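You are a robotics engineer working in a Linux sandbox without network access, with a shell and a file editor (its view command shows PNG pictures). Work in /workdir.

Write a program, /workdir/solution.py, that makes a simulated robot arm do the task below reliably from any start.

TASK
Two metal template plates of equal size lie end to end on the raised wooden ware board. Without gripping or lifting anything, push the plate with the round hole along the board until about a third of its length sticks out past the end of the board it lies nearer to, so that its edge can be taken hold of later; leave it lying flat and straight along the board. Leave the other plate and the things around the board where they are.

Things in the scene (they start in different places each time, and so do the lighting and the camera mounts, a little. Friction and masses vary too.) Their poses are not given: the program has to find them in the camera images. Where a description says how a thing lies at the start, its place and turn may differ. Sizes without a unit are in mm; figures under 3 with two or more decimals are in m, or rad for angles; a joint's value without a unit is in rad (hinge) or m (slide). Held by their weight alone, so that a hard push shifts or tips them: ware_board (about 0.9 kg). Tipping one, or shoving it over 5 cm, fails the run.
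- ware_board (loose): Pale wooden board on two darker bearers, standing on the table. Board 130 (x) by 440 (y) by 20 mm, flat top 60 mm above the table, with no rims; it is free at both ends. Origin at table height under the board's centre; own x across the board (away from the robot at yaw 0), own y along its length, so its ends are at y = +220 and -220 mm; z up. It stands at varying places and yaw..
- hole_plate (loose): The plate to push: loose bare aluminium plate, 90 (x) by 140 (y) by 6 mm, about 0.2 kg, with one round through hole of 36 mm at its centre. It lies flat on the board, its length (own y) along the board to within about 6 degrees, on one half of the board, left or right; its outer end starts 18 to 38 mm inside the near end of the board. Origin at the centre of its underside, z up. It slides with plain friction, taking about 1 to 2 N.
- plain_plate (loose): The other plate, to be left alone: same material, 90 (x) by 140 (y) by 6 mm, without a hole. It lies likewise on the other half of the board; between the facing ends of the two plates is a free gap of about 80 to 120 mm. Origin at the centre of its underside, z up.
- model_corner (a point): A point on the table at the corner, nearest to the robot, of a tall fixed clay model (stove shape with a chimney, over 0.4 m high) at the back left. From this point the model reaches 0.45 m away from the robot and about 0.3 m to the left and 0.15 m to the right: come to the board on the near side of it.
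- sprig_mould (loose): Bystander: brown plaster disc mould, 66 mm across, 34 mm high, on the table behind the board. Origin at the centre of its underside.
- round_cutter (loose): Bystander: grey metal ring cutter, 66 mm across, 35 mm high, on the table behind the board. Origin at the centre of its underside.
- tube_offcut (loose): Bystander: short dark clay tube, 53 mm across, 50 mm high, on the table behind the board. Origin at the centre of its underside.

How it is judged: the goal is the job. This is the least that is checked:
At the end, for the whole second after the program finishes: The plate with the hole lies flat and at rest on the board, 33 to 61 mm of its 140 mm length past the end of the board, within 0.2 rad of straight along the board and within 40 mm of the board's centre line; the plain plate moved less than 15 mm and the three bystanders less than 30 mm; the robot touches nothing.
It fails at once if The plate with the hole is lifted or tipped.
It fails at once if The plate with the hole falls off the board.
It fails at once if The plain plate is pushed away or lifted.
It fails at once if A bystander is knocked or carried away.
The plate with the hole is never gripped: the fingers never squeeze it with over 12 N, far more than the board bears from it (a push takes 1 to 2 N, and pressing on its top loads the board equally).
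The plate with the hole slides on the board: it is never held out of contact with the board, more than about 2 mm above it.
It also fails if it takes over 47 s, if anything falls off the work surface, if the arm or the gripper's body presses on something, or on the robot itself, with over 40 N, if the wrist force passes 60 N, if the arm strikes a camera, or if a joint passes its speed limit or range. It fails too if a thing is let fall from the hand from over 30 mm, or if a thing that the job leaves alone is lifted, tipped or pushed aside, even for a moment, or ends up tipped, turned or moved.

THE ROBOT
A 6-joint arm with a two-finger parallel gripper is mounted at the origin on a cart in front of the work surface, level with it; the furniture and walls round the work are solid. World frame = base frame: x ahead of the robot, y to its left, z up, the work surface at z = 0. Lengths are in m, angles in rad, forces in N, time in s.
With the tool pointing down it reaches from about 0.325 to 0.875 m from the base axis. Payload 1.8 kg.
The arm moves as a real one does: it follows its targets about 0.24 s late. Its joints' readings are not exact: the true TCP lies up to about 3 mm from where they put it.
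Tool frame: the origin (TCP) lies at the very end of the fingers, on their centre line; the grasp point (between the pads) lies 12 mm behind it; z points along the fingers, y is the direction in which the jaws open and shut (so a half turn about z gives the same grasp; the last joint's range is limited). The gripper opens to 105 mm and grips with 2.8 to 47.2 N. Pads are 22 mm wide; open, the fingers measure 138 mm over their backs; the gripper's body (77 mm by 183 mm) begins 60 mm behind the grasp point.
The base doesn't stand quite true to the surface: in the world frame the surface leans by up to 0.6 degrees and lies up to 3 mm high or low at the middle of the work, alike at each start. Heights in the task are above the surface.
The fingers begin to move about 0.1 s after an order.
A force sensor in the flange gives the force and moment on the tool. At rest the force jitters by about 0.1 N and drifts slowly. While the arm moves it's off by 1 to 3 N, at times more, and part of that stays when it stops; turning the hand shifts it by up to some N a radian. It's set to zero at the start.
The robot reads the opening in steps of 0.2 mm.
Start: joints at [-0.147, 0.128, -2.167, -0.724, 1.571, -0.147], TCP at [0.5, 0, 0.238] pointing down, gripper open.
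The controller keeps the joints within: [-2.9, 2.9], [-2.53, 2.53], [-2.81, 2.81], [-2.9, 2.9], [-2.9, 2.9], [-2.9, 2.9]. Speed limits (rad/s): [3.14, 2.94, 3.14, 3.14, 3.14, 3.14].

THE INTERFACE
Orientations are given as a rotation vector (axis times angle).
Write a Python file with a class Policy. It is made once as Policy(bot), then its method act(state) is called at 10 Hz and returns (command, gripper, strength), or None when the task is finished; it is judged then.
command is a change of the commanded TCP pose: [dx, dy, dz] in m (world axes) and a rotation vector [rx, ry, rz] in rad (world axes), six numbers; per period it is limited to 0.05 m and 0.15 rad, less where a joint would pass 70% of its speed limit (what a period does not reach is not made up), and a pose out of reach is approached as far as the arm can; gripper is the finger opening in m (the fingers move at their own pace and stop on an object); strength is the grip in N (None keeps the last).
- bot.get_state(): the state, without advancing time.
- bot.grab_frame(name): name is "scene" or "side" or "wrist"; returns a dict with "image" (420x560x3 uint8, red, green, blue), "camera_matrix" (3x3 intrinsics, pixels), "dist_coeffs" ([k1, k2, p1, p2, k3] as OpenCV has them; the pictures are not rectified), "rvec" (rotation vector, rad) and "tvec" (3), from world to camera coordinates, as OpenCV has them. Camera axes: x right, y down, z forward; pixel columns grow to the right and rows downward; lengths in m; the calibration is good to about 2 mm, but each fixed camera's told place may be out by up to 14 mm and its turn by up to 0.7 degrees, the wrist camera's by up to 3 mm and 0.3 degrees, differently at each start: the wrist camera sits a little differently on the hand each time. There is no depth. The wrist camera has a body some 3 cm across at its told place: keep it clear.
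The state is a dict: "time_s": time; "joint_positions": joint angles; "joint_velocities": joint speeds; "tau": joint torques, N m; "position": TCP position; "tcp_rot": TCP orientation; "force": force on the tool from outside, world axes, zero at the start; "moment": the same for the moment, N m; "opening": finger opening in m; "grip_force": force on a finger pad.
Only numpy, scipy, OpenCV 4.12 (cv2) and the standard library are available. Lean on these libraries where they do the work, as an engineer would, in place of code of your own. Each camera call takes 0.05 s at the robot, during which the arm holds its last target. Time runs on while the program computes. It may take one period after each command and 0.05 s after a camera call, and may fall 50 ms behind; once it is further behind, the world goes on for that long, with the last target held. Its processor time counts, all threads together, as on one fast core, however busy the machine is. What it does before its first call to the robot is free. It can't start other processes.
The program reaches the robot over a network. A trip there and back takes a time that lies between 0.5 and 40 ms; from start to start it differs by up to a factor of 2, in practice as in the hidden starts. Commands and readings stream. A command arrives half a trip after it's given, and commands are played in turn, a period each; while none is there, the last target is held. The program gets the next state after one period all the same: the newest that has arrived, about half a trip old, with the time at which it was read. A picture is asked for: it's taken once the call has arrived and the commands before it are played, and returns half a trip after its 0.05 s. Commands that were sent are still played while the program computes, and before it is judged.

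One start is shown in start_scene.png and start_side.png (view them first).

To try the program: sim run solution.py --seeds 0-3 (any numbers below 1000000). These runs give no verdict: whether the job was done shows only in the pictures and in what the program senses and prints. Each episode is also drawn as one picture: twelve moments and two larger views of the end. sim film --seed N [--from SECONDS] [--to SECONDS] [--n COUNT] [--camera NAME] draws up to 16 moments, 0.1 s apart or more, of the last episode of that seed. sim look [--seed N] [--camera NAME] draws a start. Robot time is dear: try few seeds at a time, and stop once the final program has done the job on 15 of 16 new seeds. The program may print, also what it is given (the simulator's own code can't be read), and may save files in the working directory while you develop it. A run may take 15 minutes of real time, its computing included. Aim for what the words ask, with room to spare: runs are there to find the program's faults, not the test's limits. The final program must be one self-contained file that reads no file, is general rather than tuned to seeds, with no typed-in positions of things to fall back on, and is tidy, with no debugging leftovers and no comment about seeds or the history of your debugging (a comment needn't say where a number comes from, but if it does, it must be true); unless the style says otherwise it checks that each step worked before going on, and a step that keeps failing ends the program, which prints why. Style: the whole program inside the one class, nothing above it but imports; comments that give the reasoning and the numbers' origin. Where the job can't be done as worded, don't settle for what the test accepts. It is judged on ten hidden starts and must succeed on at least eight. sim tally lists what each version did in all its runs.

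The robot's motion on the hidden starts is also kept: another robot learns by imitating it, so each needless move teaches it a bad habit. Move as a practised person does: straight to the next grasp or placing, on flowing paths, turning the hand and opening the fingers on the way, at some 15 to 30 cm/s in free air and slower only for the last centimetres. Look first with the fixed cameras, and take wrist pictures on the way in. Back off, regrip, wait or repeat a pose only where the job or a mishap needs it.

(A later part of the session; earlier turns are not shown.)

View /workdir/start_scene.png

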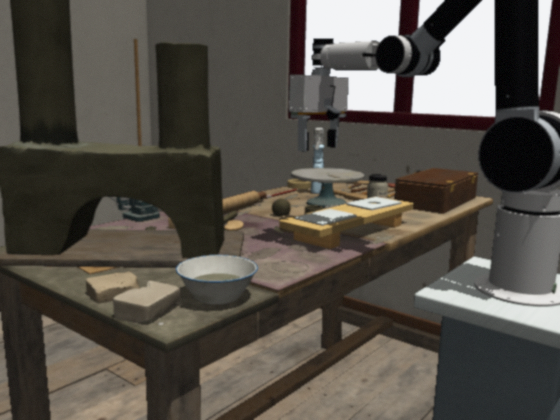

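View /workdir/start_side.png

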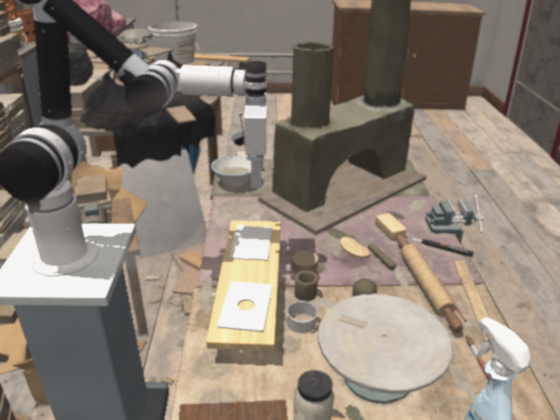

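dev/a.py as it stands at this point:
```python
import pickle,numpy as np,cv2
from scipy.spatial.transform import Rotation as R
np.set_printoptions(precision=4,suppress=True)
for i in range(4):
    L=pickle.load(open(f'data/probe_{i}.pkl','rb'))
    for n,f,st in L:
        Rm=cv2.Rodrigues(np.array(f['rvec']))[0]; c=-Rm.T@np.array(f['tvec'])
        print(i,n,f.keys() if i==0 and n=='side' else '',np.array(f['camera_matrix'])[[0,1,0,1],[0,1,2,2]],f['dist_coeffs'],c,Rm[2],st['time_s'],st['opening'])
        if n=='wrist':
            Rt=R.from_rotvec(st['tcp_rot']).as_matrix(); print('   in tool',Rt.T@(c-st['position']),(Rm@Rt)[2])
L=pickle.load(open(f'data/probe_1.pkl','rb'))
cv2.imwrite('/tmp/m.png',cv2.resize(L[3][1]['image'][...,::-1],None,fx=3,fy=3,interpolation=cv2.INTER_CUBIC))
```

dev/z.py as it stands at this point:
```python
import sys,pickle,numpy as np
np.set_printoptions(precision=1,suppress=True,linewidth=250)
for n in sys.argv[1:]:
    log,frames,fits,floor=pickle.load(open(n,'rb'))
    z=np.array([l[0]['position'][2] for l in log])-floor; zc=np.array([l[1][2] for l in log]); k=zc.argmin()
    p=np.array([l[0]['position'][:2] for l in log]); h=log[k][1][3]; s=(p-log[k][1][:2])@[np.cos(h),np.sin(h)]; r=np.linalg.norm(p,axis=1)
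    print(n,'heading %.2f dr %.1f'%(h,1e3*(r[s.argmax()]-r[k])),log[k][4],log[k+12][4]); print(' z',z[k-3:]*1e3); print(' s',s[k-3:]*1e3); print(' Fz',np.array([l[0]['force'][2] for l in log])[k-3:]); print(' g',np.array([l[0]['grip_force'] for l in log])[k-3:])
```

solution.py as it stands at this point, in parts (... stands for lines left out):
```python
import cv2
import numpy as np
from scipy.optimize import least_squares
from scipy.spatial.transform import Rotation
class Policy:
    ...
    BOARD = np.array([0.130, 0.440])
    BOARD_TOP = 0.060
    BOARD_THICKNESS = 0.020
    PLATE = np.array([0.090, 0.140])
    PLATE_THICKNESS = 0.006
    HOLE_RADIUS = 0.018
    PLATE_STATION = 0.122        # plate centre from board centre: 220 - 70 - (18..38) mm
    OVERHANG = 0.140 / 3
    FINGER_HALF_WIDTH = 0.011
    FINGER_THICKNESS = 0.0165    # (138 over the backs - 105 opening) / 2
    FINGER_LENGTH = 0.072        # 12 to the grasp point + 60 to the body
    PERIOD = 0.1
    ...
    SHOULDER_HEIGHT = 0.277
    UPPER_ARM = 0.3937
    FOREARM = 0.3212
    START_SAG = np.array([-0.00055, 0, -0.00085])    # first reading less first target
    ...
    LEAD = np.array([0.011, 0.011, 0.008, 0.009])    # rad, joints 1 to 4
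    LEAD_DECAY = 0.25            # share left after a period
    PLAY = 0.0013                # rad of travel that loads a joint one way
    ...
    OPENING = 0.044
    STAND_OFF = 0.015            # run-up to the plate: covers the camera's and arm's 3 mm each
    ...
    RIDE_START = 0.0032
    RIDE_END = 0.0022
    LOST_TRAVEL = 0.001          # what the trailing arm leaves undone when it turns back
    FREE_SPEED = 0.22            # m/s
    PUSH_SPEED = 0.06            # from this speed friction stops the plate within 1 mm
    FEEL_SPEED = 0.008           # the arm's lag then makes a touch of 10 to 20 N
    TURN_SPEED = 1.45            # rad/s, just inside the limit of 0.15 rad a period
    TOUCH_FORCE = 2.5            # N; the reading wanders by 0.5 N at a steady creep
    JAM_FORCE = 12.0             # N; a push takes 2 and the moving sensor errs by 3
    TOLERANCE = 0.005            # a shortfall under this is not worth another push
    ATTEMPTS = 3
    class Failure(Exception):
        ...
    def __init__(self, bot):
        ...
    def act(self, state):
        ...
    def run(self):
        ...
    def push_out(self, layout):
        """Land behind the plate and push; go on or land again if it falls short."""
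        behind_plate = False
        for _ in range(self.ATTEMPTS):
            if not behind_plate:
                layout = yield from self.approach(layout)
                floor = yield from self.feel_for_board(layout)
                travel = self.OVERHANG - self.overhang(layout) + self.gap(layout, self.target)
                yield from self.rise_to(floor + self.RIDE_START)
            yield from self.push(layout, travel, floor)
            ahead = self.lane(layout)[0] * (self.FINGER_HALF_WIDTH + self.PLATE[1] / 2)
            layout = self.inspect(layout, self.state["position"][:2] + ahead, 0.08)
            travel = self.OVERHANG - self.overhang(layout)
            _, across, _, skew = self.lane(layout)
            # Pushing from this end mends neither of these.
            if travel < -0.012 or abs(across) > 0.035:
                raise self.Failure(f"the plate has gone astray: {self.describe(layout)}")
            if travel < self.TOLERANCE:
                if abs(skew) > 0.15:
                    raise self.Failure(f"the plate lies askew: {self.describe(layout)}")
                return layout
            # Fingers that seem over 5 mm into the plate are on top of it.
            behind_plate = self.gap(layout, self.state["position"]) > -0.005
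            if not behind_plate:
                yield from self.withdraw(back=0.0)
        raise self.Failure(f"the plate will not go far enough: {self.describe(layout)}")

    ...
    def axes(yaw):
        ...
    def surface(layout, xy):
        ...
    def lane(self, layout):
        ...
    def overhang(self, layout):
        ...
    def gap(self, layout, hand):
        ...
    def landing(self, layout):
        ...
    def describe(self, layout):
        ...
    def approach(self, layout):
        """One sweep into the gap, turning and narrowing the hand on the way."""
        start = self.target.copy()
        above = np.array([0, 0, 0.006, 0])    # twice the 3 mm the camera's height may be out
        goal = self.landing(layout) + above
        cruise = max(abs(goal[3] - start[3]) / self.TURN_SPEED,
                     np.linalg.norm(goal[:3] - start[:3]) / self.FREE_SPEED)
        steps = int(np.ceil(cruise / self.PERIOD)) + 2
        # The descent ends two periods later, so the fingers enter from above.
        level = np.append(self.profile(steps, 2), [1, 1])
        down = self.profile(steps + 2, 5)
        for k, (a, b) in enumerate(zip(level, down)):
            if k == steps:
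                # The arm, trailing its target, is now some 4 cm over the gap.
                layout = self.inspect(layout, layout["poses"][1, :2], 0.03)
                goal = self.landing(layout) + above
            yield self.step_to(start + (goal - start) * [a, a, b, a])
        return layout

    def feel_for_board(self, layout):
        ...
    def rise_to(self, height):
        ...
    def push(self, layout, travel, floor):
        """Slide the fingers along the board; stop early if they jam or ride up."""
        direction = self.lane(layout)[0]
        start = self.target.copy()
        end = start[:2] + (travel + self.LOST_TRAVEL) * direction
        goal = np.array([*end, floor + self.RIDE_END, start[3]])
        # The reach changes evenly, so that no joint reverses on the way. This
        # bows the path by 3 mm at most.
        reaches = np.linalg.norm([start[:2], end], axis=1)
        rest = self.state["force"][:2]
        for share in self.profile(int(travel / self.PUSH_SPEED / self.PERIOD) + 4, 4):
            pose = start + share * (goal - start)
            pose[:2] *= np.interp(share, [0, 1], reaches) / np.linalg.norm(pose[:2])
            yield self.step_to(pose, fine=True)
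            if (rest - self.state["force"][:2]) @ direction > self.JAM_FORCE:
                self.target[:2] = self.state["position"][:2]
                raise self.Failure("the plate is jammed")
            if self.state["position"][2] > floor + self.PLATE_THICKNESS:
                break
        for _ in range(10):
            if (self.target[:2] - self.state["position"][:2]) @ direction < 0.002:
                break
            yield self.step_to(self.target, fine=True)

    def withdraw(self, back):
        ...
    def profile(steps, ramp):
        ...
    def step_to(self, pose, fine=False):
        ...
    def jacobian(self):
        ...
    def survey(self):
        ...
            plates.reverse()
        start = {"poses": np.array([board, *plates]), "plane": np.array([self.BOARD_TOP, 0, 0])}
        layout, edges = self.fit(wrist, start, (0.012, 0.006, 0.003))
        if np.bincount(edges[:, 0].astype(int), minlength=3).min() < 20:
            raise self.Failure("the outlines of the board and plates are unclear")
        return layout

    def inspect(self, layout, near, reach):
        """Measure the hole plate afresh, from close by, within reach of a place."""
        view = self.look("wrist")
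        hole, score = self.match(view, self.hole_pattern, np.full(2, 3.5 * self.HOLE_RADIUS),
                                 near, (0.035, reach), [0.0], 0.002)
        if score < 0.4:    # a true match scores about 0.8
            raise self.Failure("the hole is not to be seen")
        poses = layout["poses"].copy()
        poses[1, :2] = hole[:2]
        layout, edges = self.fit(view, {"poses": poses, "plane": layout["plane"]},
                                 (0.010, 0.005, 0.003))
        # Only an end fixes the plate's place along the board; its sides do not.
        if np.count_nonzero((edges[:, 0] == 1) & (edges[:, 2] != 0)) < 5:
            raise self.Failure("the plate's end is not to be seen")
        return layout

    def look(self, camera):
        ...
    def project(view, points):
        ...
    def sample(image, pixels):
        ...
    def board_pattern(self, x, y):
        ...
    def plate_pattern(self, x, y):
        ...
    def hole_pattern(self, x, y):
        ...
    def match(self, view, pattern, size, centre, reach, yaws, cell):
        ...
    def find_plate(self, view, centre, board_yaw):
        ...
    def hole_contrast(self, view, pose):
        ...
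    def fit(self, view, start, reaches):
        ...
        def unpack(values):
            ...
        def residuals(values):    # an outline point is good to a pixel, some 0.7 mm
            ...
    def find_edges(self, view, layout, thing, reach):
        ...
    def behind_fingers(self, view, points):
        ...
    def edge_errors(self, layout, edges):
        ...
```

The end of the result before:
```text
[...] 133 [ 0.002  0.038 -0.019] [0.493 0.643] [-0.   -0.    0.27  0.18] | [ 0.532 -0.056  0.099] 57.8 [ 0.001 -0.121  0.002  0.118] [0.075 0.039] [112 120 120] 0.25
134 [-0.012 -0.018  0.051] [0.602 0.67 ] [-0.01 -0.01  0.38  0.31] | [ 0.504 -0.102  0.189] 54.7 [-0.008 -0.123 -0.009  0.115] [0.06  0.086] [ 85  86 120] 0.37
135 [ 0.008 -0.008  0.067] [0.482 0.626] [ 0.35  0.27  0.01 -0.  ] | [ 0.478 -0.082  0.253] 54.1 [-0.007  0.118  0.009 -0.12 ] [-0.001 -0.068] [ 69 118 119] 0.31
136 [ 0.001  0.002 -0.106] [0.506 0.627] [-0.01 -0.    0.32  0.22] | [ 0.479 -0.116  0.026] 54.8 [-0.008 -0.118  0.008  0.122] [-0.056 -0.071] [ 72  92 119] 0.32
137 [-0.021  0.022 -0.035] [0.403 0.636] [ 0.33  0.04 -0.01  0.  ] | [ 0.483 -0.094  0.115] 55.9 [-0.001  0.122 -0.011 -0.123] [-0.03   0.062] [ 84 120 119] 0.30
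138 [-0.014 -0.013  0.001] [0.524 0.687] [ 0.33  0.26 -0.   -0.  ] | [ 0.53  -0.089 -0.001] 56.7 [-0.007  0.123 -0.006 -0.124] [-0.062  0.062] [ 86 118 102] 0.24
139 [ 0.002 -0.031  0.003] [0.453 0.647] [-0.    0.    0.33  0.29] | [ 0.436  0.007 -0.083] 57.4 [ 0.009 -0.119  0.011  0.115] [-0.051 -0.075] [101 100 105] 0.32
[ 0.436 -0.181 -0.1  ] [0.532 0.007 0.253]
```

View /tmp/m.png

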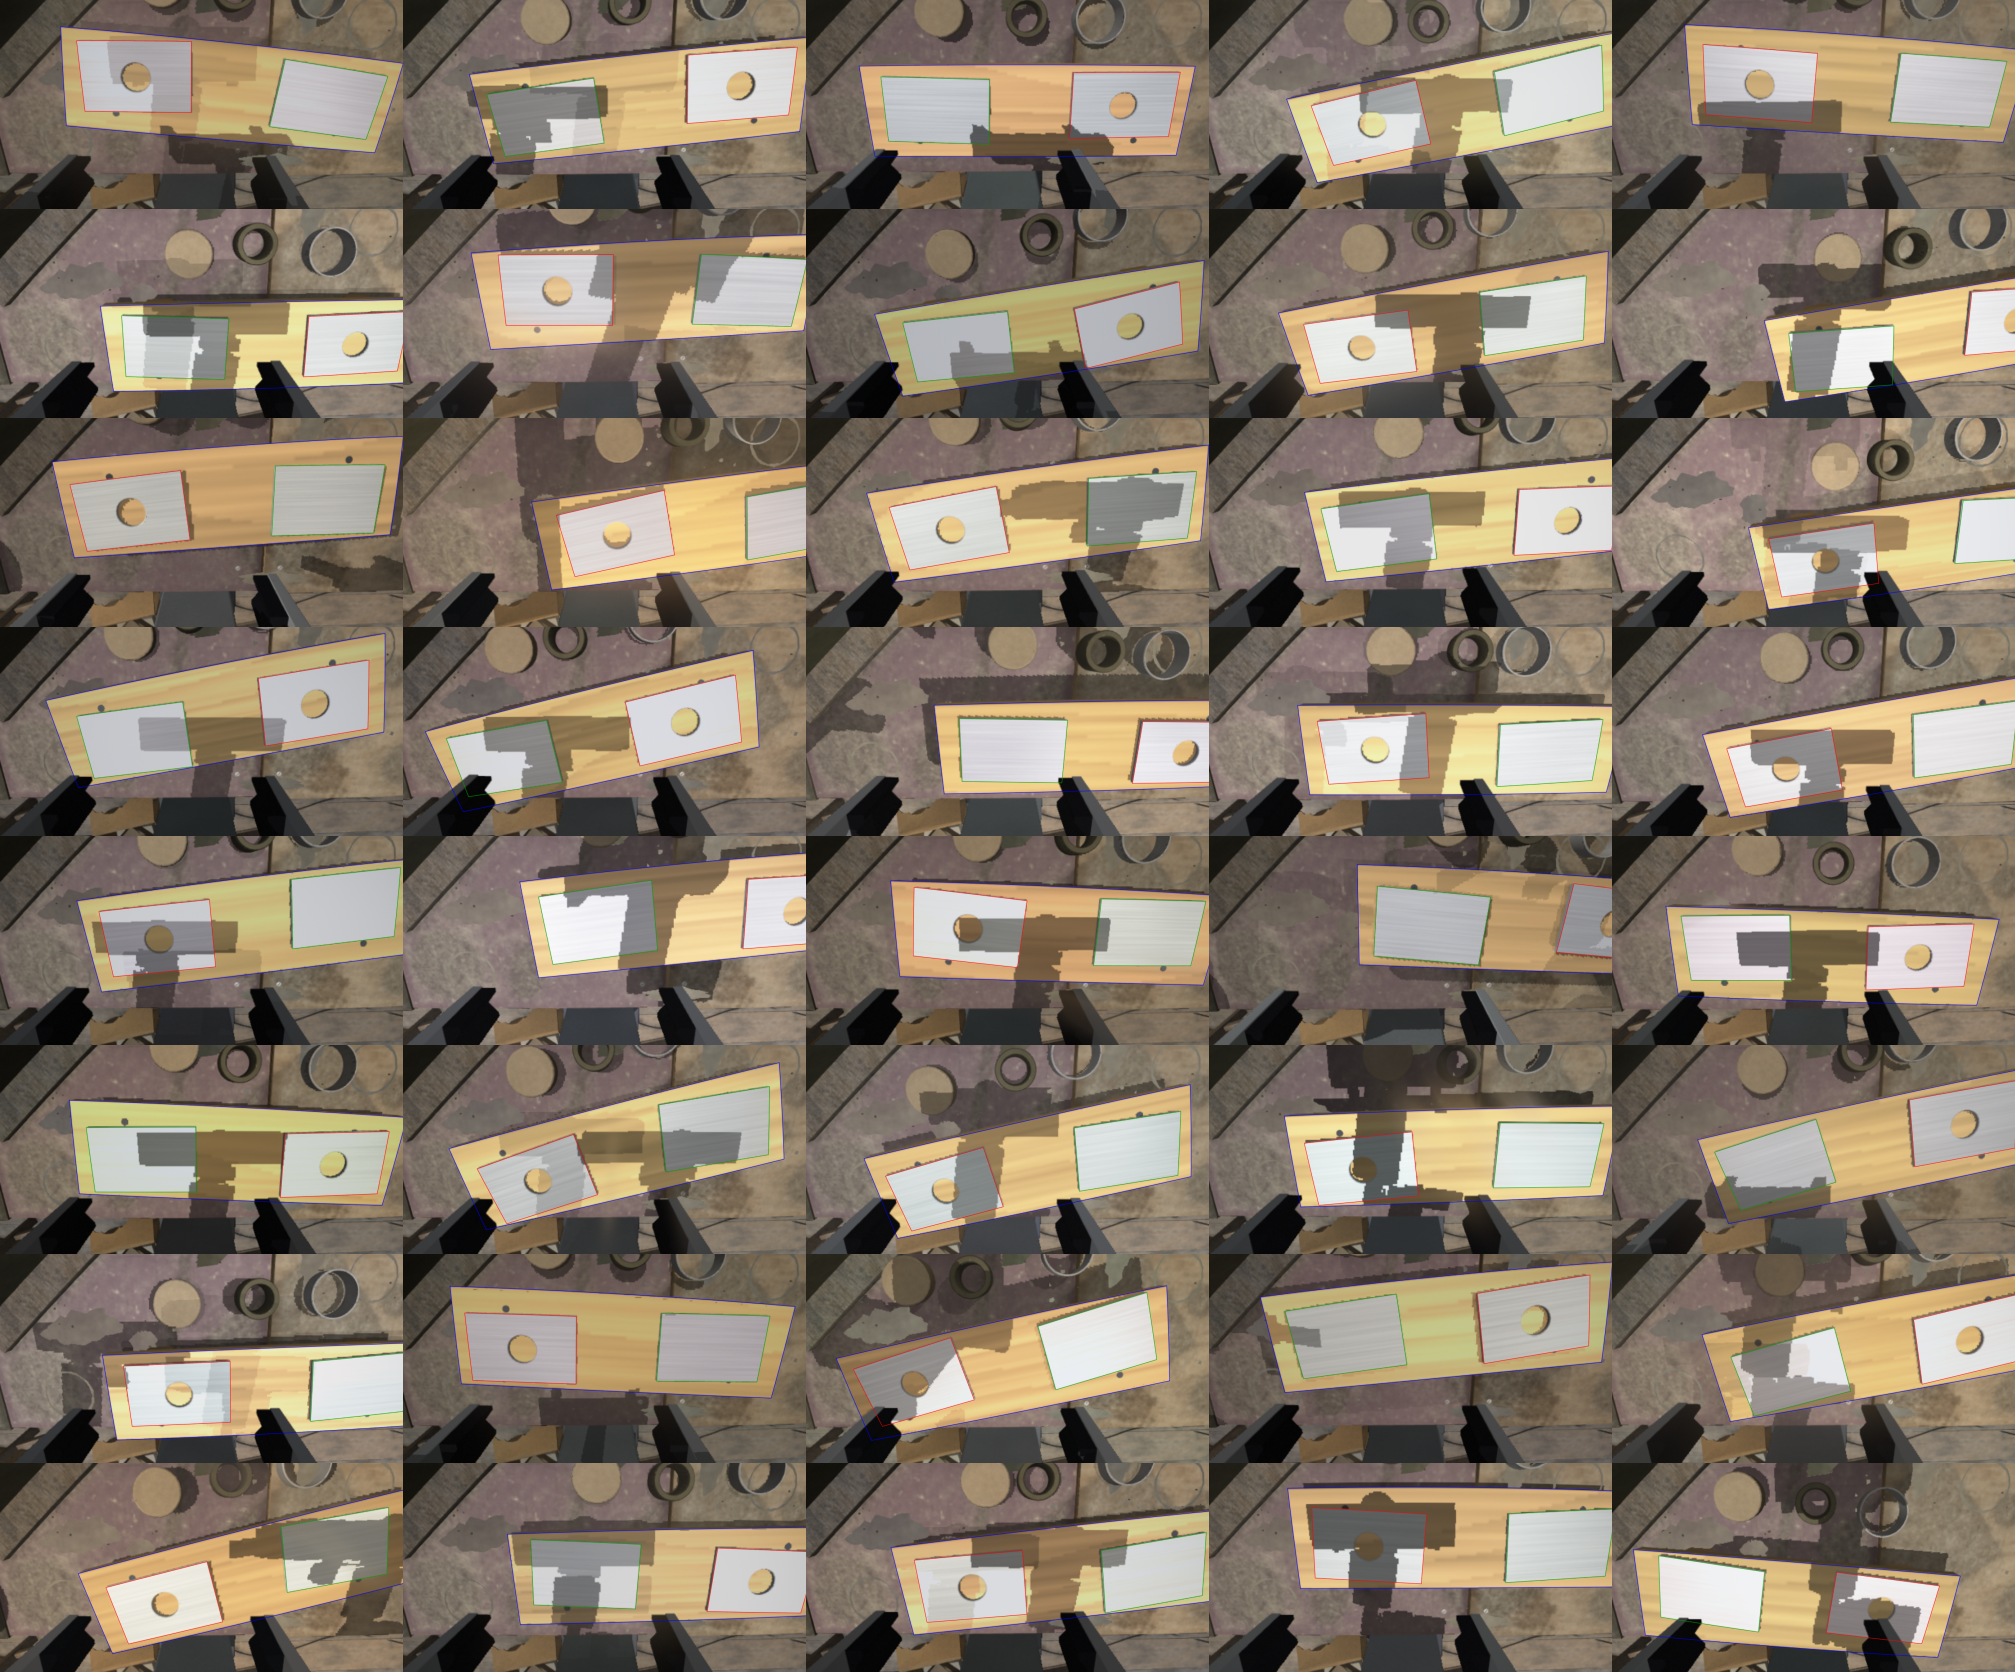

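```bash
cd /workdir; python3 - <<'E'
s=open('solution.py').read()
def rp(a,b):
    global s
    assert s.count(a)==1,a
    s=s.replace(a,b)
rp("above = np.array([0, 0, 0.006, 0])    # twice the 3 mm the camera's height may be out","above = np.array([0, 0, 0.008, 0])    # the camera's height may be 4 mm out; 4 to brake")
rp("""layout = self.inspect(layout, layout["poses"][1, :2], 0.03)""","""layout = self.refine(self.look("wrist"), layout)""")
rp("""            ahead = self.lane(layout)[0] * (self.FINGER_HALF_WIDTH + self.PLATE[1] / 2)
            layout = self.inspect(layout, self.state["position"][:2] + ahead, 0.08)
""","""            layout = self.inspect(layout)
""")
rp(s[s.index("    def inspect("):s.index("    def look(")],'''    def inspect(self, layout):
        """Find the plate afresh by its hole: it may not have gone where the hand did."""
        view = self.look("wrist")
        ahead = self.lane(layout)[0] * (self.FINGER_HALF_WIDTH + self.PLATE[1] / 2)
        hole, score = self.match(view, self.hole_pattern, np.full(2, 3.5 * self.HOLE_RADIUS),
                                 self.state["position"][:2] + ahead, (0.035, 0.08), [0.0], 0.002)
        if score < 0.4:    # a true match scores about 0.8
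            raise self.Failure("the hole is not to be seen")
        poses = layout["poses"].copy()
        poses[1, :2] = hole[:2]
        return self.refine(view, {"poses": poses, "plane": layout["plane"]})

    def refine(self, view, layout):
        """Correct a layout from a close picture, which must show an end of the plate."""
        layout, edges = self.fit(view, layout, (0.010, 0.005, 0.003))
        # Only an end fixes the plate's place along the board; its sides do not.
        if np.count_nonzero((edges[:, 0] == 1) & (edges[:, 2] != 0)) < 5:
            raise self.Failure("the plate's end is not to be seen")
        return layout

''')
rp("""        rest = self.state["force"][:2]\n""","")
rp("""if (rest - self.state["force"][:2]) @ direction > self.JAM_FORCE:""","""if -self.state["force"][:2] @ direction > self.JAM_FORCE:""")
rp("""            if self.state["position"][2] > floor + self.PLATE_THICKNESS:
                break
        for _""","""            if self.state["position"][2] > floor + self.PLATE_THICKNESS - 0.001:
                break
        # The arm trails its target: let it come within 2 mm before looking.
        for _""")
open('solution.py','w').write(s)
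E
cat solution.py dev/tail.py > dev/logged.py
for s in 109 115 139 126; do sim run dev/logged.py --seeds $s-$s | grep -v "drawn\|^1 run"; done; python3 dev/z.py data/run_*.pkl; mkdir -p data/b; mv data/run_*.pkl data/b
cat solution.py - > dev/fault.py <<'E'

Base = Policy
class Policy(Base):
    n = 0
    def push(s, layout, travel, floor):
        s.n += 1
        print('push', s.n, round(travel*1e3,1), 't', s.state['time_s'])
        if s.n == 1:
            s.target[2] += 0.005; floor += 0.005     # misses the plate's edge
            travel = 0.045
        if s.n == 2: travel -= 0.02                  # stops short
        yield from super().push(layout, travel, floor)
E
sim run dev/fault.py --seeds 0-0
```

```text
seed 109: ran (7.72 s, 0.05 s of it while the program computed)
  peaks (forces smoothed over 0.04 s; joint_speed as a share of its limit): {'wrist_N': 10.48, 'joint_speed': 0.25}
  printed:
    fit [[0.4588, -0.1811, 0.1753], [0.4856, -0.297, 0.082], [0.4286, -0.0593, 0.0766]] [0.0565 0.018  0.0007] [68 59 93] overhang -31.2 mm, 6.2 mm off the centre line, 0.093 rad from straight
    fit [[0.4548, -0.1817, 0.1756], [0.4811, -0.2955, 0.0789], [0.425, -0.0571, 0.073]] [0.0563 0.0185 0.0004] [22 67 25] overhang -33.3 mm, 6.0 mm off the centre line, 0.097 rad from straight
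    floor 56.3 vision 56.5 t 3.2667
    hole score 0.91
    fit [[0.4552, -0.1802, 0.1688], [0.502, -0.3748, 0.1737], [0.425, -0.0571, 0.073]] [0.0554 0.0194 0.0009] [25 60] overhang 49.7 mm, 13.4 mm off the centre line, 0.005 rad from straight
    Done: overhang 49.7 mm, 13.4 mm off the centre line, 0.005 rad from straight.
    /workdir/data/run_215423317.pkl
seed 115: ran (6.83 s, 0.06 s of it while the program computed)
  peaks (forces smoothed over 0.04 s; joint_speed as a share of its limit): {'wrist_N': 9.01, 'joint_speed': 0.4}
  printed:
    fit [[0.5141, -0.043, 0.1911], [0.5307, -0.1662, 0.1736], [0.4801, 0.0685, 0.1285]] [0.0533 0.0136 0.0048] [113 119 117] overhang -25.9 mm, 7.1 mm off the centre line, 0.017 rad from straight
    fit [[0.512, -0.0434, 0.1919], [0.529, -0.1681, 0.1729], [0.479, 0.0665, 0.1201]] [0.0543 0.0134 0.0018] [20 73 22] overhang -24.3 mm, 7.2 mm off the centre line, 0.019 rad from straight
    floor 57.3 vision 54.2 t 2.575
    hole score 0.8
    fit [[0.5126, -0.0459, 0.1892], [0.5438, -0.2395, 0.1872], [0.479, 0.0665, 0.1201]] [0.0537 0.013  0.0017] [24 60] overhang 46.0 mm, 5.7 mm off the centre line, 0.002 rad from straight
    Done: overhang 46.0 mm, 5.7 mm off the centre line, 0.002 rad from straight.
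    /workdir/data/run_215437344.pkl
seed 139: ran (7.72 s, 0.05 s of it while the program computed)
  peaks (forces smoothed over 0.04 s; joint_speed as a share of its limit): {'wrist_N': 13.53, 'joint_speed': 0.43}
  printed:
    fit [[0.4365, 0.0067, -0.0836], [0.4357, -0.1125, -0.1342], [0.4568, 0.1209, -0.1591]] [ 0.0574  0.0114 -0.0032] [101 100 105] overhang -31.1 mm, 9.1 mm off the centre line, 0.051 rad from straight
    fit [[0.4379, 0.0066, -0.0851], [0.4368, -0.1112, -0.1376], [0.4571, 0.1229, -0.1663]] [ 0.0576  0.0118 -0.004 ] [23 74 20] overhang -32.5 mm, 8.9 mm off the centre line, 0.052 rad from straight
    floor 57.0 vision 57.8 t 3.2667
    hole score 0.83
    fit [[0.4385, 0.0069, -0.0851], [0.4343, -0.1894, -0.0871], [0.4571, 0.1229, -0.1663]] [ 0.0564  0.0127 -0.0036] [26 62] overhang 45.9 mm, 12.5 mm off the centre line, 0.002 rad from straight
    Done: overhang 45.9 mm, 12.5 mm off the centre line, 0.002 rad from straight.
    /workdir/data/run_215452948.pkl
seed 126: ran (7.6 s, 0.07 s of it while the program computed)
  peaks (forces smoothed over 0.04 s; joint_speed as a share of its limit): {'wrist_N': 11.59, 'joint_speed': 0.46}
  printed:
    fit [[0.488, -0.0389, 0.2524], [0.4499, 0.0716, 0.3394], [0.5205, -0.163, 0.1728]] [0.0562 0.013  0.007 ] [100 101 120] overhang -33.5 mm, 9.2 mm off the centre line, 0.087 rad from straight
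    fit [[0.4867, -0.0392, 0.2568], [0.4479, 0.0708, 0.3469], [0.5206, -0.1626, 0.1853]] [0.0563 0.0121 0.0096] [26 78 21] overhang -33.7 mm, 9.5 mm off the centre line, 0.090 rad from straight
    floor 57.2 vision 56.4 t 3.1583
    hole score 0.86
    fit [[0.487, -0.0389, 0.2493], [0.4335, 0.1501, 0.2567], [0.5206, -0.1626, 0.1853]] [0.0566 0.0114 0.0111] [26 58] overhang 46.4 mm, 5.2 mm off the centre line, 0.007 rad from straight
    Done: overhang 46.4 mm, 5.2 mm off the centre line, 0.007 rad from straight.
    /workdir/data/run_215468844.pkl
data/run_215423317.pkl heading -1.40 dr 59.9 [-1.  1. -1. -1.] [-1.  1.  1.  1.]
 z [ 3.3  2.4  1.6  0.8  0.  -0.1 -0.   1.1  2.6  2.1  2.6  2.8  2.6  2.7  2.8  2.8  2.8  2.8  2.8  2.8  2.7  2.7  2.6  2.6  2.5  2.3  2.2  2.2  2.2  2.2  2.2  2.3  3.3  8.3 18.6]
 s [ 0.2  0.2  0.1  0.1  0.1  0.4  0.5  0.2  0.2  0.2  2.5  6.2 10.6 16.1 22.1 28.4 34.7 41.  47.3 53.6 59.8 66.  72.2 78.3 84.3 89.6 93.9 97.  98.6 99.6 99.6 98.  94.  90.6 87.6]
 Fz [ 0.8  0.4  0.6  0.6  4.1 10.3  5.   0.5  0.6  0.4  0.1  0.  -0.2 -0.2 -0.2 -0.5 -0.3 -1.3  0.1  0.8 -0.   0.7  0.7  1.5  0.1  1.1  0.8  0.6  1.  -0.2  0.1 -0.7 -1.1 -0.7 -1.1]
 g [0.  0.  0.  0.  2.1 4.7 2.2 0.  0.  0.  0.  0.  0.  0.4 0.3 0.3 0.3 0.3 0.3 0.4 0.4 0.4 0.5 0.5 0.5 0.5 0.5 0.5 0.5 0.4 0.3 0.  0.  0.  0. ]
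data/run_215437344.pkl heading -1.38 dr 34.7 [-1.  1. -1. -1.] [-1.  1.  1.  1.]
 z [ 4.1  2.9  1.9  0.9  0.  -0.1 -0.   1.1  2.7  2.5  2.5  3.1  2.5  2.4  2.7  2.8  2.8  2.8  2.8  2.7  2.6  2.5  2.4  2.4  2.3  2.3  2.2  2.3  2.3  2.2  3.4  8.3 18.5]
 s [ 0.2  0.2  0.2  0.2  0.1  0.4  0.4  0.2  0.2  0.6  2.5  6.2 10.6 16.1 22.1 28.3 34.6 40.9 47.2 53.4 59.6 65.8 71.9 77.3 81.7 84.7 86.4 87.5 87.4 85.5 81.8 78.2 75.4]
 Fz [ 0.4  0.2  0.   0.2  2.9  8.4  3.3  0.6  0.2 -0.1  0.3  0.4  0.  -0.  -0.4  0.   0.4  0.2  0.7  0.2  0.  -0.3  0.1  1.1  0.8 -0.3 -0.3 -0.7 -0.4 -0.9 -0.6 -1.2  0. ]
 g [0.  0.  0.  0.  1.6 4.1 1.8 0.  0.  0.  0.  0.  0.  0.2 0.1 0.1 0.1 0.2 0.2 0.2 0.2 0.2 0.2 0.2 0.2 0.2 0.2 0.1 0.  0.  0.  0.  0. ]
data/run_215452948.pkl heading -1.66 dr 5.2 [-1.  1. -1. -1.] [-1.   0.7  1.   0.9]
 z [ 3.   2.2  1.4  0.6  0.  -0.1 -0.   1.   2.8  3.2  3.   2.9  2.7  2.6  3.   3.2  3.3  3.3  2.9  2.4  2.   2.   2.   2.1  2.2  2.3  2.3  2.3  2.3  2.4  2.4  2.4  2.8  6.8 17.4]
 s [ 0.1  0.1  0.1  0.1  0.1  0.2  0.1  0.1  0.2  0.8  2.6  5.7 10.  15.3 21.1 27.1 33.2 39.3 45.3 51.4 57.5 63.6 69.7 75.8 81.8 87.1 91.4 94.4 96.1 97.1 97.1 94.9 91.6 87.6 85.2]
 Fz [-0.6 -0.1  0.3 -0.3  8.6 12.3  2.8 -0.3 -0.2 -0.3 -0.5  0.2 -0.1 -0.2 -0.3 -0.8 -0.9 -0.7  0.8  1.3  0.5 -0.2 -0.4 -1.  -1.5 -0.7 -0.1 -1.  -0.5 -0.3  0.1 -0.2 -1.1 -0.9 -0.2]
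 g [0.  0.  0.  0.  4.6 6.3 1.6 0.  0.  0.  0.  0.  0.  0.  0.3 0.3 0.3 0.3 0.6 0.6 0.5 0.4 0.3 0.3 0.3 0.3 0.3 0.3 0.3 0.3 0.2 0.  0.  0.  0. ]
data/run_215468844.pkl heading 1.83 dr -20.2 [-1.  1. -1. -1.] [ 1. -1. -1. -1.]
 z [ 3.   2.1  1.3  0.5  0.  -0.1  0.   1.2  3.1  3.9  3.5  2.9  2.2  2.5  3.   3.1  3.   3.   2.9  2.8  2.7  2.6  2.6  2.5  2.4  2.4  2.3  2.3  2.3  2.3  2.3  2.3  2.2  6.6 18.1]
 s [-0.2 -0.1 -0.1 -0.1 -0.2 -0.4 -0.4 -0.2 -0.3 -0.   2.8  6.3 10.8 15.9 21.7 27.7 33.9 40.1 46.2 52.6 58.9 65.2 71.5 77.8 84.  89.5 93.9 96.9 98.6 99.5 99.5 97.1 94.  90.6 88.1]
 Fz [ 0.8  0.6  0.3  0.5  7.2 11.7  1.3 -0.1  0.6  0.4  0.3  0.4  0.8 -0.3 -0.3  0.7  0.4  2.   2.2  0.8  1.2  1.1  1.1  0.8  0.8  0.1  1.2  1.1  1.1  1.1  0.7 -0.  -0.7 -1.2 -0.4]
 g [0.  0.  0.  0.  3.4 5.7 0.4 0.  0.  0.  0.  0.  0.  0.5 0.2 0.2 0.3 0.4 0.4 0.4 0.4 0.4 0.4 0.4 0.4 0.3 0.4 0.4 0.4 0.2 0.  0.  0.  0.  0. ]
seed 0: ran (12.82 s, 0.08 s of it while the program computed)
  peaks (forces smoothed over 0.04 s; joint_speed as a share of its limit): {'wrist_N': 14.22, 'joint_speed': 0.39}
  printed:
    push 1 99.4 t 3.5
    push 2 99.6 t 7.95
    push 3 20.6 t 9.85
    Done: overhang 48.5 mm, 3.1 mm off the centre line, 0.002 rad from straight.
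seed 0 drawn, picture: /workdir/pics/film_19_0.png
1 run
```

View /workdir/pics/film_19_0.png

```bash
cd /workdir; sed -n 1,290p solution.py; awk 'length>100' solution.py
```

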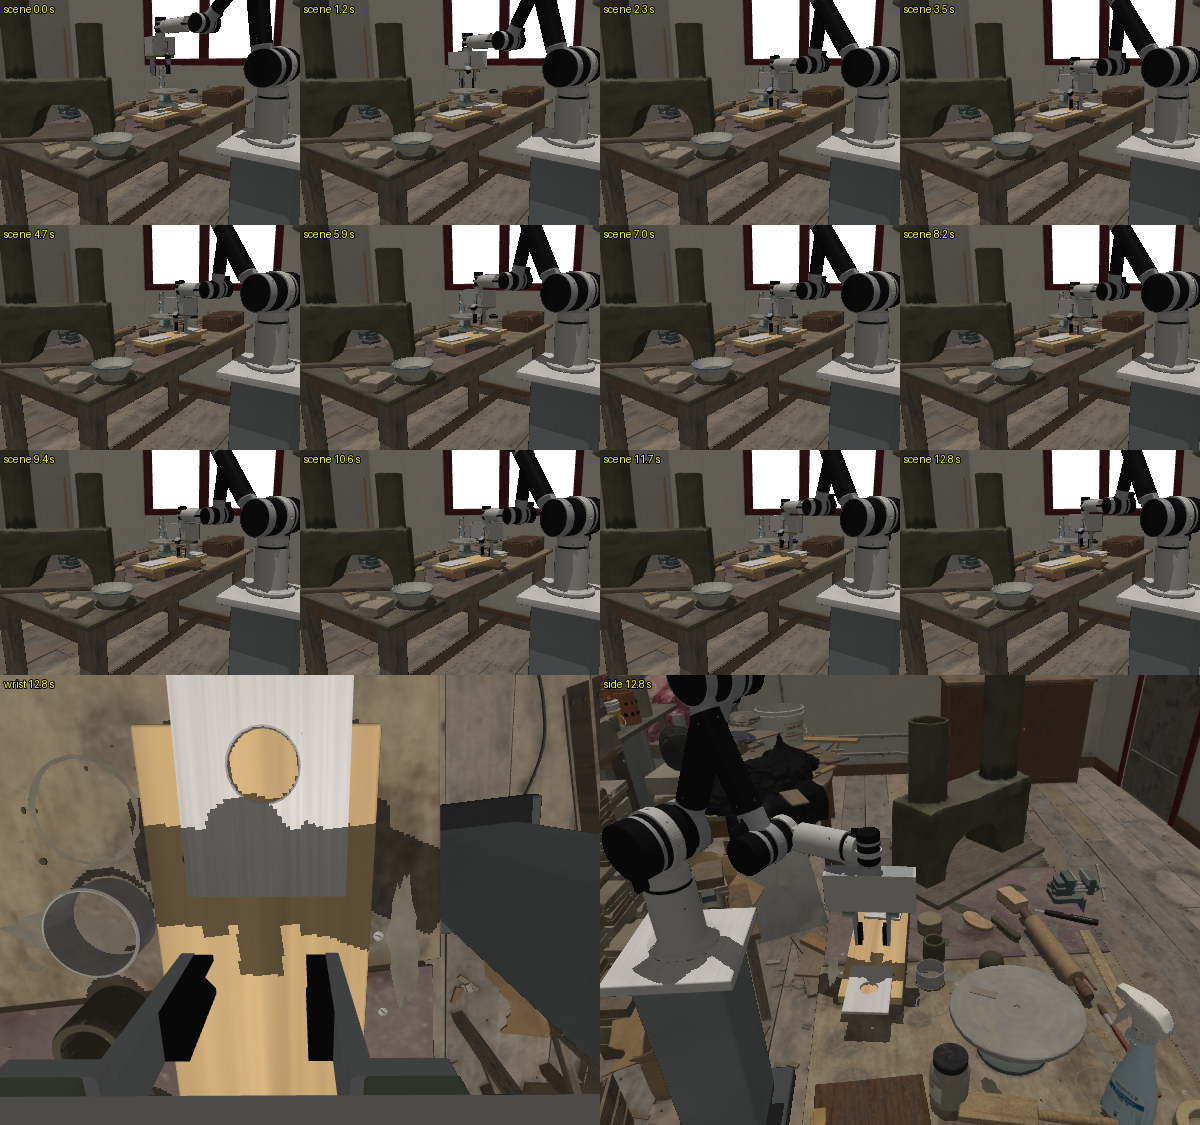

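```text
import cv2
import numpy as np
from scipy.optimize import least_squares
from scipy.spatial.transform import Rotation


class Policy:
    """Push the plate with the hole until a third of it overhangs the board.

    The hand comes down into the gap between the plates with its jaws across
    the board, so that two spread fingertips bear on the plate's inner end.
    Two contacts square the plate up and keep it straight; one would let it
    slew. The wrist camera leads, and so sees the plate and the board's end.

    A layout holds what is known of the scene: "poses", one row (x, y, yaw)
    each for the board, the hole plate and the plain plate, and "plane", the
    board's top as (height at its centre, slope in x, slope in y).
    A hand pose is (x, y, z, heading of tool x), with the fingers straight down.
    """

    # Sizes from the task description (m).
    BOARD = np.array([0.130, 0.440])
    BOARD_TOP = 0.060
    BOARD_THICKNESS = 0.020
    PLATE = np.array([0.090, 0.140])
    PLATE_THICKNESS = 0.006
    HOLE_RADIUS = 0.018
    PLATE_STATION = 0.122        # plate centre from board centre: 220 - 70 - (18..38) mm
    OVERHANG = 0.140 / 3
    FINGER_HALF_WIDTH = 0.011
    FINGER_THICKNESS = 0.0165    # (138 over the backs - 105 opening) / 2
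    FINGER_LENGTH = 0.072        # 12 to the grasp point + 60 to the body
    PERIOD = 0.1

    # The arm, measured from its own joint and TCP readings (m).
    SHOULDER_HEIGHT = 0.277
    UPPER_ARM = 0.3937
    FOREARM = 0.3212
    START_SAG = np.array([-0.00055, 0, -0.00085])    # first reading less first target

    # A joint that reverses sticks until it is some 10 mrad behind, which can
    # lift the fingertips 4 mm, over the plate. Near the board each reversal is
    # therefore given a lead that dies away at once. The figures are tuned on a
    # friction model of joints 2 to 4, fitted to recorded motion; joint 1 takes
    # those of joint 2.
    LEAD = np.array([0.011, 0.011, 0.008, 0.009])    # rad, joints 1 to 4
    LEAD_DECAY = 0.25            # share left after a period
    PLAY = 0.0013                # rad of travel that loads a joint one way

    # The fingers span 44 + 2 * 16.5 = 77 mm of the plate's 90 mm end: a wide
    # base that leaves room for sideways error, and too narrow to straddle it.
    OPENING = 0.044
    STAND_OFF = 0.015            # run-up to the plate: covers the camera's and arm's 3 mm each
    # Fingertip heights over the board at the start and end of the push, about
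    # half way up the plate's edge. The path sinks 1 mm, as much as a 0.6 degree
    # lean drops in 90 mm, so that the pads do not drag the plate's end upwards.
    RIDE_START = 0.0032
    RIDE_END = 0.0022
    LOST_TRAVEL = 0.001          # what the trailing arm leaves undone when it turns back

    FREE_SPEED = 0.22            # m/s
    PUSH_SPEED = 0.06            # from this speed friction stops the plate within 1 mm
    FEEL_SPEED = 0.008           # the arm's lag then makes a touch of 10 to 20 N
    TURN_SPEED = 1.45            # rad/s, just inside the limit of 0.15 rad a period
    TOUCH_FORCE = 2.5            # N; the reading wanders by 0.5 N at a steady creep
    JAM_FORCE = 12.0             # N; a push takes 2 and the moving sensor errs by 3
    TOLERANCE = 0.005            # a shortfall under this is not worth another push
    ATTEMPTS = 3

    class Failure(Exception):
        """A step did not work and cannot be put right."""

    def __init__(self, bot):
        self.bot = bot
        self.state = bot.get_state()
        tool_x = Rotation.from_rotvec(self.state["tcp_rot"]).apply([1, 0, 0])
        self.target = np.append(self.state["position"] - self.START_SAG,
                                np.arctan2(tool_x[1], tool_x[0]))
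        self.sent = (self.target[:3], Rotation.from_rotvec([0, 0, self.target[3]]))
        self.joint_step = np.zeros(4)    # how joints 1 to 4 moved in the last period
        self.loading = np.zeros(4)       # which way each last moved, -1 to 1
        self.lead = np.zeros(4)
        self.script = self.run()

    def act(self, state):
        self.joint_step = (state["joint_positions"] - self.state["joint_positions"])[:4]
        self.state = state
        return next(self.script, None)

    # ------------------------------------------------------------------ job

    def run(self):
        try:
            layout = yield from self.push_out(self.survey())
            print(f"Done: {self.describe(layout)}.")
        except self.Failure as reason:
            print(f"Stopped: {reason}.")
        if self.target[2] < self.BOARD_TOP + 0.03:
            yield from self.withdraw(back=0.015)

    def push_out(self, layout):
        """Land behind the plate and push; go on or land again if it falls short."""
        behind_plate = False
        for _ in range(self.ATTEMPTS):
            if not behind_plate:
                layout = yield from self.approach(layout)
                floor = yield from self.feel_for_board(layout)
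                travel = self.OVERHANG - self.overhang(layout) + self.gap(layout, self.target)
                yield from self.rise_to(floor + self.RIDE_START)
            yield from self.push(layout, travel, floor)
            layout = self.inspect(layout)
            travel = self.OVERHANG - self.overhang(layout)
            _, across, _, skew = self.lane(layout)
            # Pushing from this end mends neither of these.
            if travel < -0.012 or abs(across) > 0.035:
                raise self.Failure(f"the plate has gone astray: {self.describe(layout)}")
            if travel < self.TOLERANCE:
                if abs(skew) > 0.15:
                    raise self.Failure(f"the plate lies askew: {self.describe(layout)}")
                return layout
            # Fingers that seem over 5 mm into the plate are on top of it.
            behind_plate = self.gap(layout, self.state["position"]) > -0.005
            if not behind_plate:
                yield from self.withdraw(back=0.0)
        raise self.Failure(f"the plate will not go far enough: {self.describe(layout)}")

    # ------------------------------------------------------------- geometry

    @staticmethod
    def axes(yaw):
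        """Rows: a thing's own x and y axes in the world."""
        return np.array([[np.cos(yaw), np.sin(yaw)], [-np.sin(yaw), np.cos(yaw)]])

    @staticmethod
    def surface(layout, xy):
        """Height of the board's top at world points xy."""
        return layout["plane"][0] + (xy - layout["poses"][0, :2]) @ layout["plane"][1:]

    def lane(self, layout):
        """The push direction, and the hole plate's across, along and skew on the board."""
        board, plate = layout["poses"][:2]
        across, along = self.axes(board[2]) @ (plate[:2] - board[:2])
        return np.sign(along) * self.axes(board[2])[1], across, abs(along), plate[2] - board[2]

    def overhang(self, layout):
        return self.lane(layout)[2] + (self.PLATE[1] - self.BOARD[1]) / 2

    def gap(self, layout, hand):
        """Distance from the front of the fingers to the plate's inner end."""
        to_centre = (layout["poses"][1, :2] - hand[:2]) @ self.lane(layout)[0]
        return to_centre - self.PLATE[1] / 2 - self.FINGER_HALF_WIDTH

    def landing(self, layout):
        """Hand pose on the board, behind the middle of the plate's inner end."""
        direction, _, _, skew = self.lane(layout)
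        plate = layout["poses"][1]
        length = self.axes(plate[2])[1] * self.PLATE[1]
        inner_end = plate[:2] - np.sign(length @ direction) * length / 2
        corner = abs(np.sin(skew)) * self.PLATE[0] / 2
        xy = inner_end - direction * (corner + self.STAND_OFF + self.FINGER_HALF_WIDTH)
        return np.array([*xy, self.surface(layout, xy), np.arctan2(direction[1], direction[0])])

    def describe(self, layout):
        _, across, _, skew = self.lane(layout)
        return (f"overhang {1000 * self.overhang(layout):.1f} mm, {1000 * abs(across):.1f} mm "
                f"off the centre line, {abs(skew):.3f} rad from straight")

    # --------------------------------------------------------------- motion

    def approach(self, layout):
        """One sweep into the gap, turning and narrowing the hand on the way."""
        start = self.target.copy()
        above = np.array([0, 0, 0.008, 0])    # the camera's height may be 4 mm out; 4 to brake
        goal = self.landing(layout) + above
        cruise = max(abs(goal[3] - start[3]) / self.TURN_SPEED,
                     np.linalg.norm(goal[:3] - start[:3]) / self.FREE_SPEED)
        steps = int(np.ceil(cruise / self.PERIOD)) + 2
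        # The descent ends two periods later, so the fingers enter from above.
        level = np.append(self.profile(steps, 2), [1, 1])
        down = self.profile(steps + 2, 5)
        for k, (a, b) in enumerate(zip(level, down)):
            if k == steps:
                # The arm, trailing its target, is now some 4 cm over the gap.
                layout = self.refine(self.look("wrist"), layout)
                goal = self.landing(layout) + above
            yield self.step_to(start + (goal - start) * [a, a, b, a])
        return layout

    def feel_for_board(self, layout):
        """Creep down to a light touch and return its height.

        Camera and arm are each good to 3 mm only, too little for a 6 mm edge.
        """
        expected = self.landing(layout)[2]
        forces = [self.state["force"][2]]
        while self.target[2] > expected - 0.012:
            yield self.step_to(self.target - [0, 0, self.FEEL_SPEED * self.PERIOD, 0])
            # The pads read zero until they touch; the wrist is the fall-back,
            # and is given more margin while the arm is still braking.
            jump = self.state["force"][2] - np.median(forces[-4:])
            forces.append(self.state["force"][2])
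            margin = 1 if len(forces) > 5 else 2
            if self.state["grip_force"] > 0.3 or jump > margin * self.TOUCH_FORCE:
                floor = self.state["position"][2]
                if floor > expected + self.PLATE_THICKNESS:
                    raise self.Failure("the fingers met something above the board")
                return floor
        raise self.Failure("there is no board under the fingers")

    def rise_to(self, height):
        """Unload the board, which the fingers would otherwise drag along."""
        pose = np.array([*self.target[:2], height, self.target[3]])
        for _ in range(2):
            yield self.step_to(pose, fine=True)

    def push(self, layout, travel, floor):
        """Slide the fingers along the board; stop early if they jam or ride up."""
        direction = self.lane(layout)[0]
        start = self.target.copy()
        end = start[:2] + (travel + self.LOST_TRAVEL) * direction
        goal = np.array([*end, floor + self.RIDE_END, start[3]])
        # The reach changes evenly, so that no joint reverses on the way. This
        # bows the path by 3 mm at most.
        reaches = np.linalg.norm([start[:2], end], axis=1)
        for share in self.profile(int(travel / self.PUSH_SPEED / self.PERIOD) + 4, 4):
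            pose = start + share * (goal - start)
            pose[:2] *= np.interp(share, [0, 1], reaches) / np.linalg.norm(pose[:2])
            yield self.step_to(pose, fine=True)
            if -self.state["force"][:2] @ direction > self.JAM_FORCE:
                self.target[:2] = self.state["position"][:2]
                raise self.Failure("the plate is jammed")
            if self.state["position"][2] > floor + self.PLATE_THICKNESS - 0.001:
                break
        # The arm trails its target: let it come within 2 mm before looking.
        for _ in range(10):
            if (self.target[:2] - self.state["position"][:2]) @ direction < 0.002:
                break
            yield self.step_to(self.target, fine=True)

    def withdraw(self, back):
        """Back off before rising, or the pads' friction would tip the plate."""
        start = self.target.copy()
        backward = -back * np.array([np.cos(start[3]), np.sin(start[3])])
        level = np.append(self.profile(4, 1), [1, 1])
        up = np.append([0, 0], self.profile(4, 2))
        for a, b in zip(level, up):
            yield self.step_to(start + [*a * backward, 0.045 * b, 0], fine=True)

    @staticmethod
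    def profile(steps, ramp):
        """Share of a move done after each period, with a speed ramp at each end."""
        k = np.arange(steps) + 0.5
        speed = np.minimum(np.minimum(k, steps - k), ramp)
        return np.cumsum(speed) / speed.sum()

    def step_to(self, pose, fine=False):
        """The order that takes the target to a hand pose, in fine moves with the lead."""
        jacobian, pitch_axis = self.jacobian()
        joint_step = self.joint_step
        if fine:
            rows = np.vstack([jacobian[:3], pitch_axis @ jacobian[3:]])
            joint_step = np.linalg.solve(rows, np.append(pose[:3] - self.target[:3], 0))
        loading = np.clip(self.loading + joint_step / self.PLAY, -1, 1)
        self.lead = self.LEAD_DECAY * self.lead + fine * self.LEAD * (loading - self.loading)
        self.loading, self.target = loading, pose.copy()
        offset = jacobian @ self.lead
        position = pose[:3] + offset[:3]
        turn = Rotation.from_rotvec(offset[3:]) * Rotation.from_rotvec([0, 0, pose[3]])
        command = np.append(position - self.sent[0], (turn * self.sent[1].inv()).as_rotvec())
        self.sent = (position, turn)
        return command, self.OPENING, None

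    def jacobian(self):
        """TCP shift and turn per radian of joints 1 to 4, and the axis of joint 2."""
        q = self.state["joint_positions"]
        up = np.array([0.0, 0.0, 1.0])
        out = np.array([np.cos(q[0]), np.sin(q[0]), 0])
        pitch = np.cross(up, out)
        shoulder = self.SHOULDER_HEIGHT * up
        elbow = shoulder + self.UPPER_ARM * (np.sin(q[1]) * out + np.cos(q[1]) * up)
        wrist = elbow + self.FOREARM * (np.sin(q[1] - q[2]) * out + np.cos(q[1] - q[2]) * up)
        axes = np.array([up, pitch, -pitch, pitch])
        levers = self.state["position"] - np.array([shoulder, shoulder, elbow, wrist])
        return np.hstack([np.cross(axes, levers), axes]).T, pitch

    # --------------------------------------------------------------- vision

    def survey(self):
        """Find the board in the side camera, then measure it all from the wrist."""
        side, wrist = self.look("side"), self.look("wrist")
```

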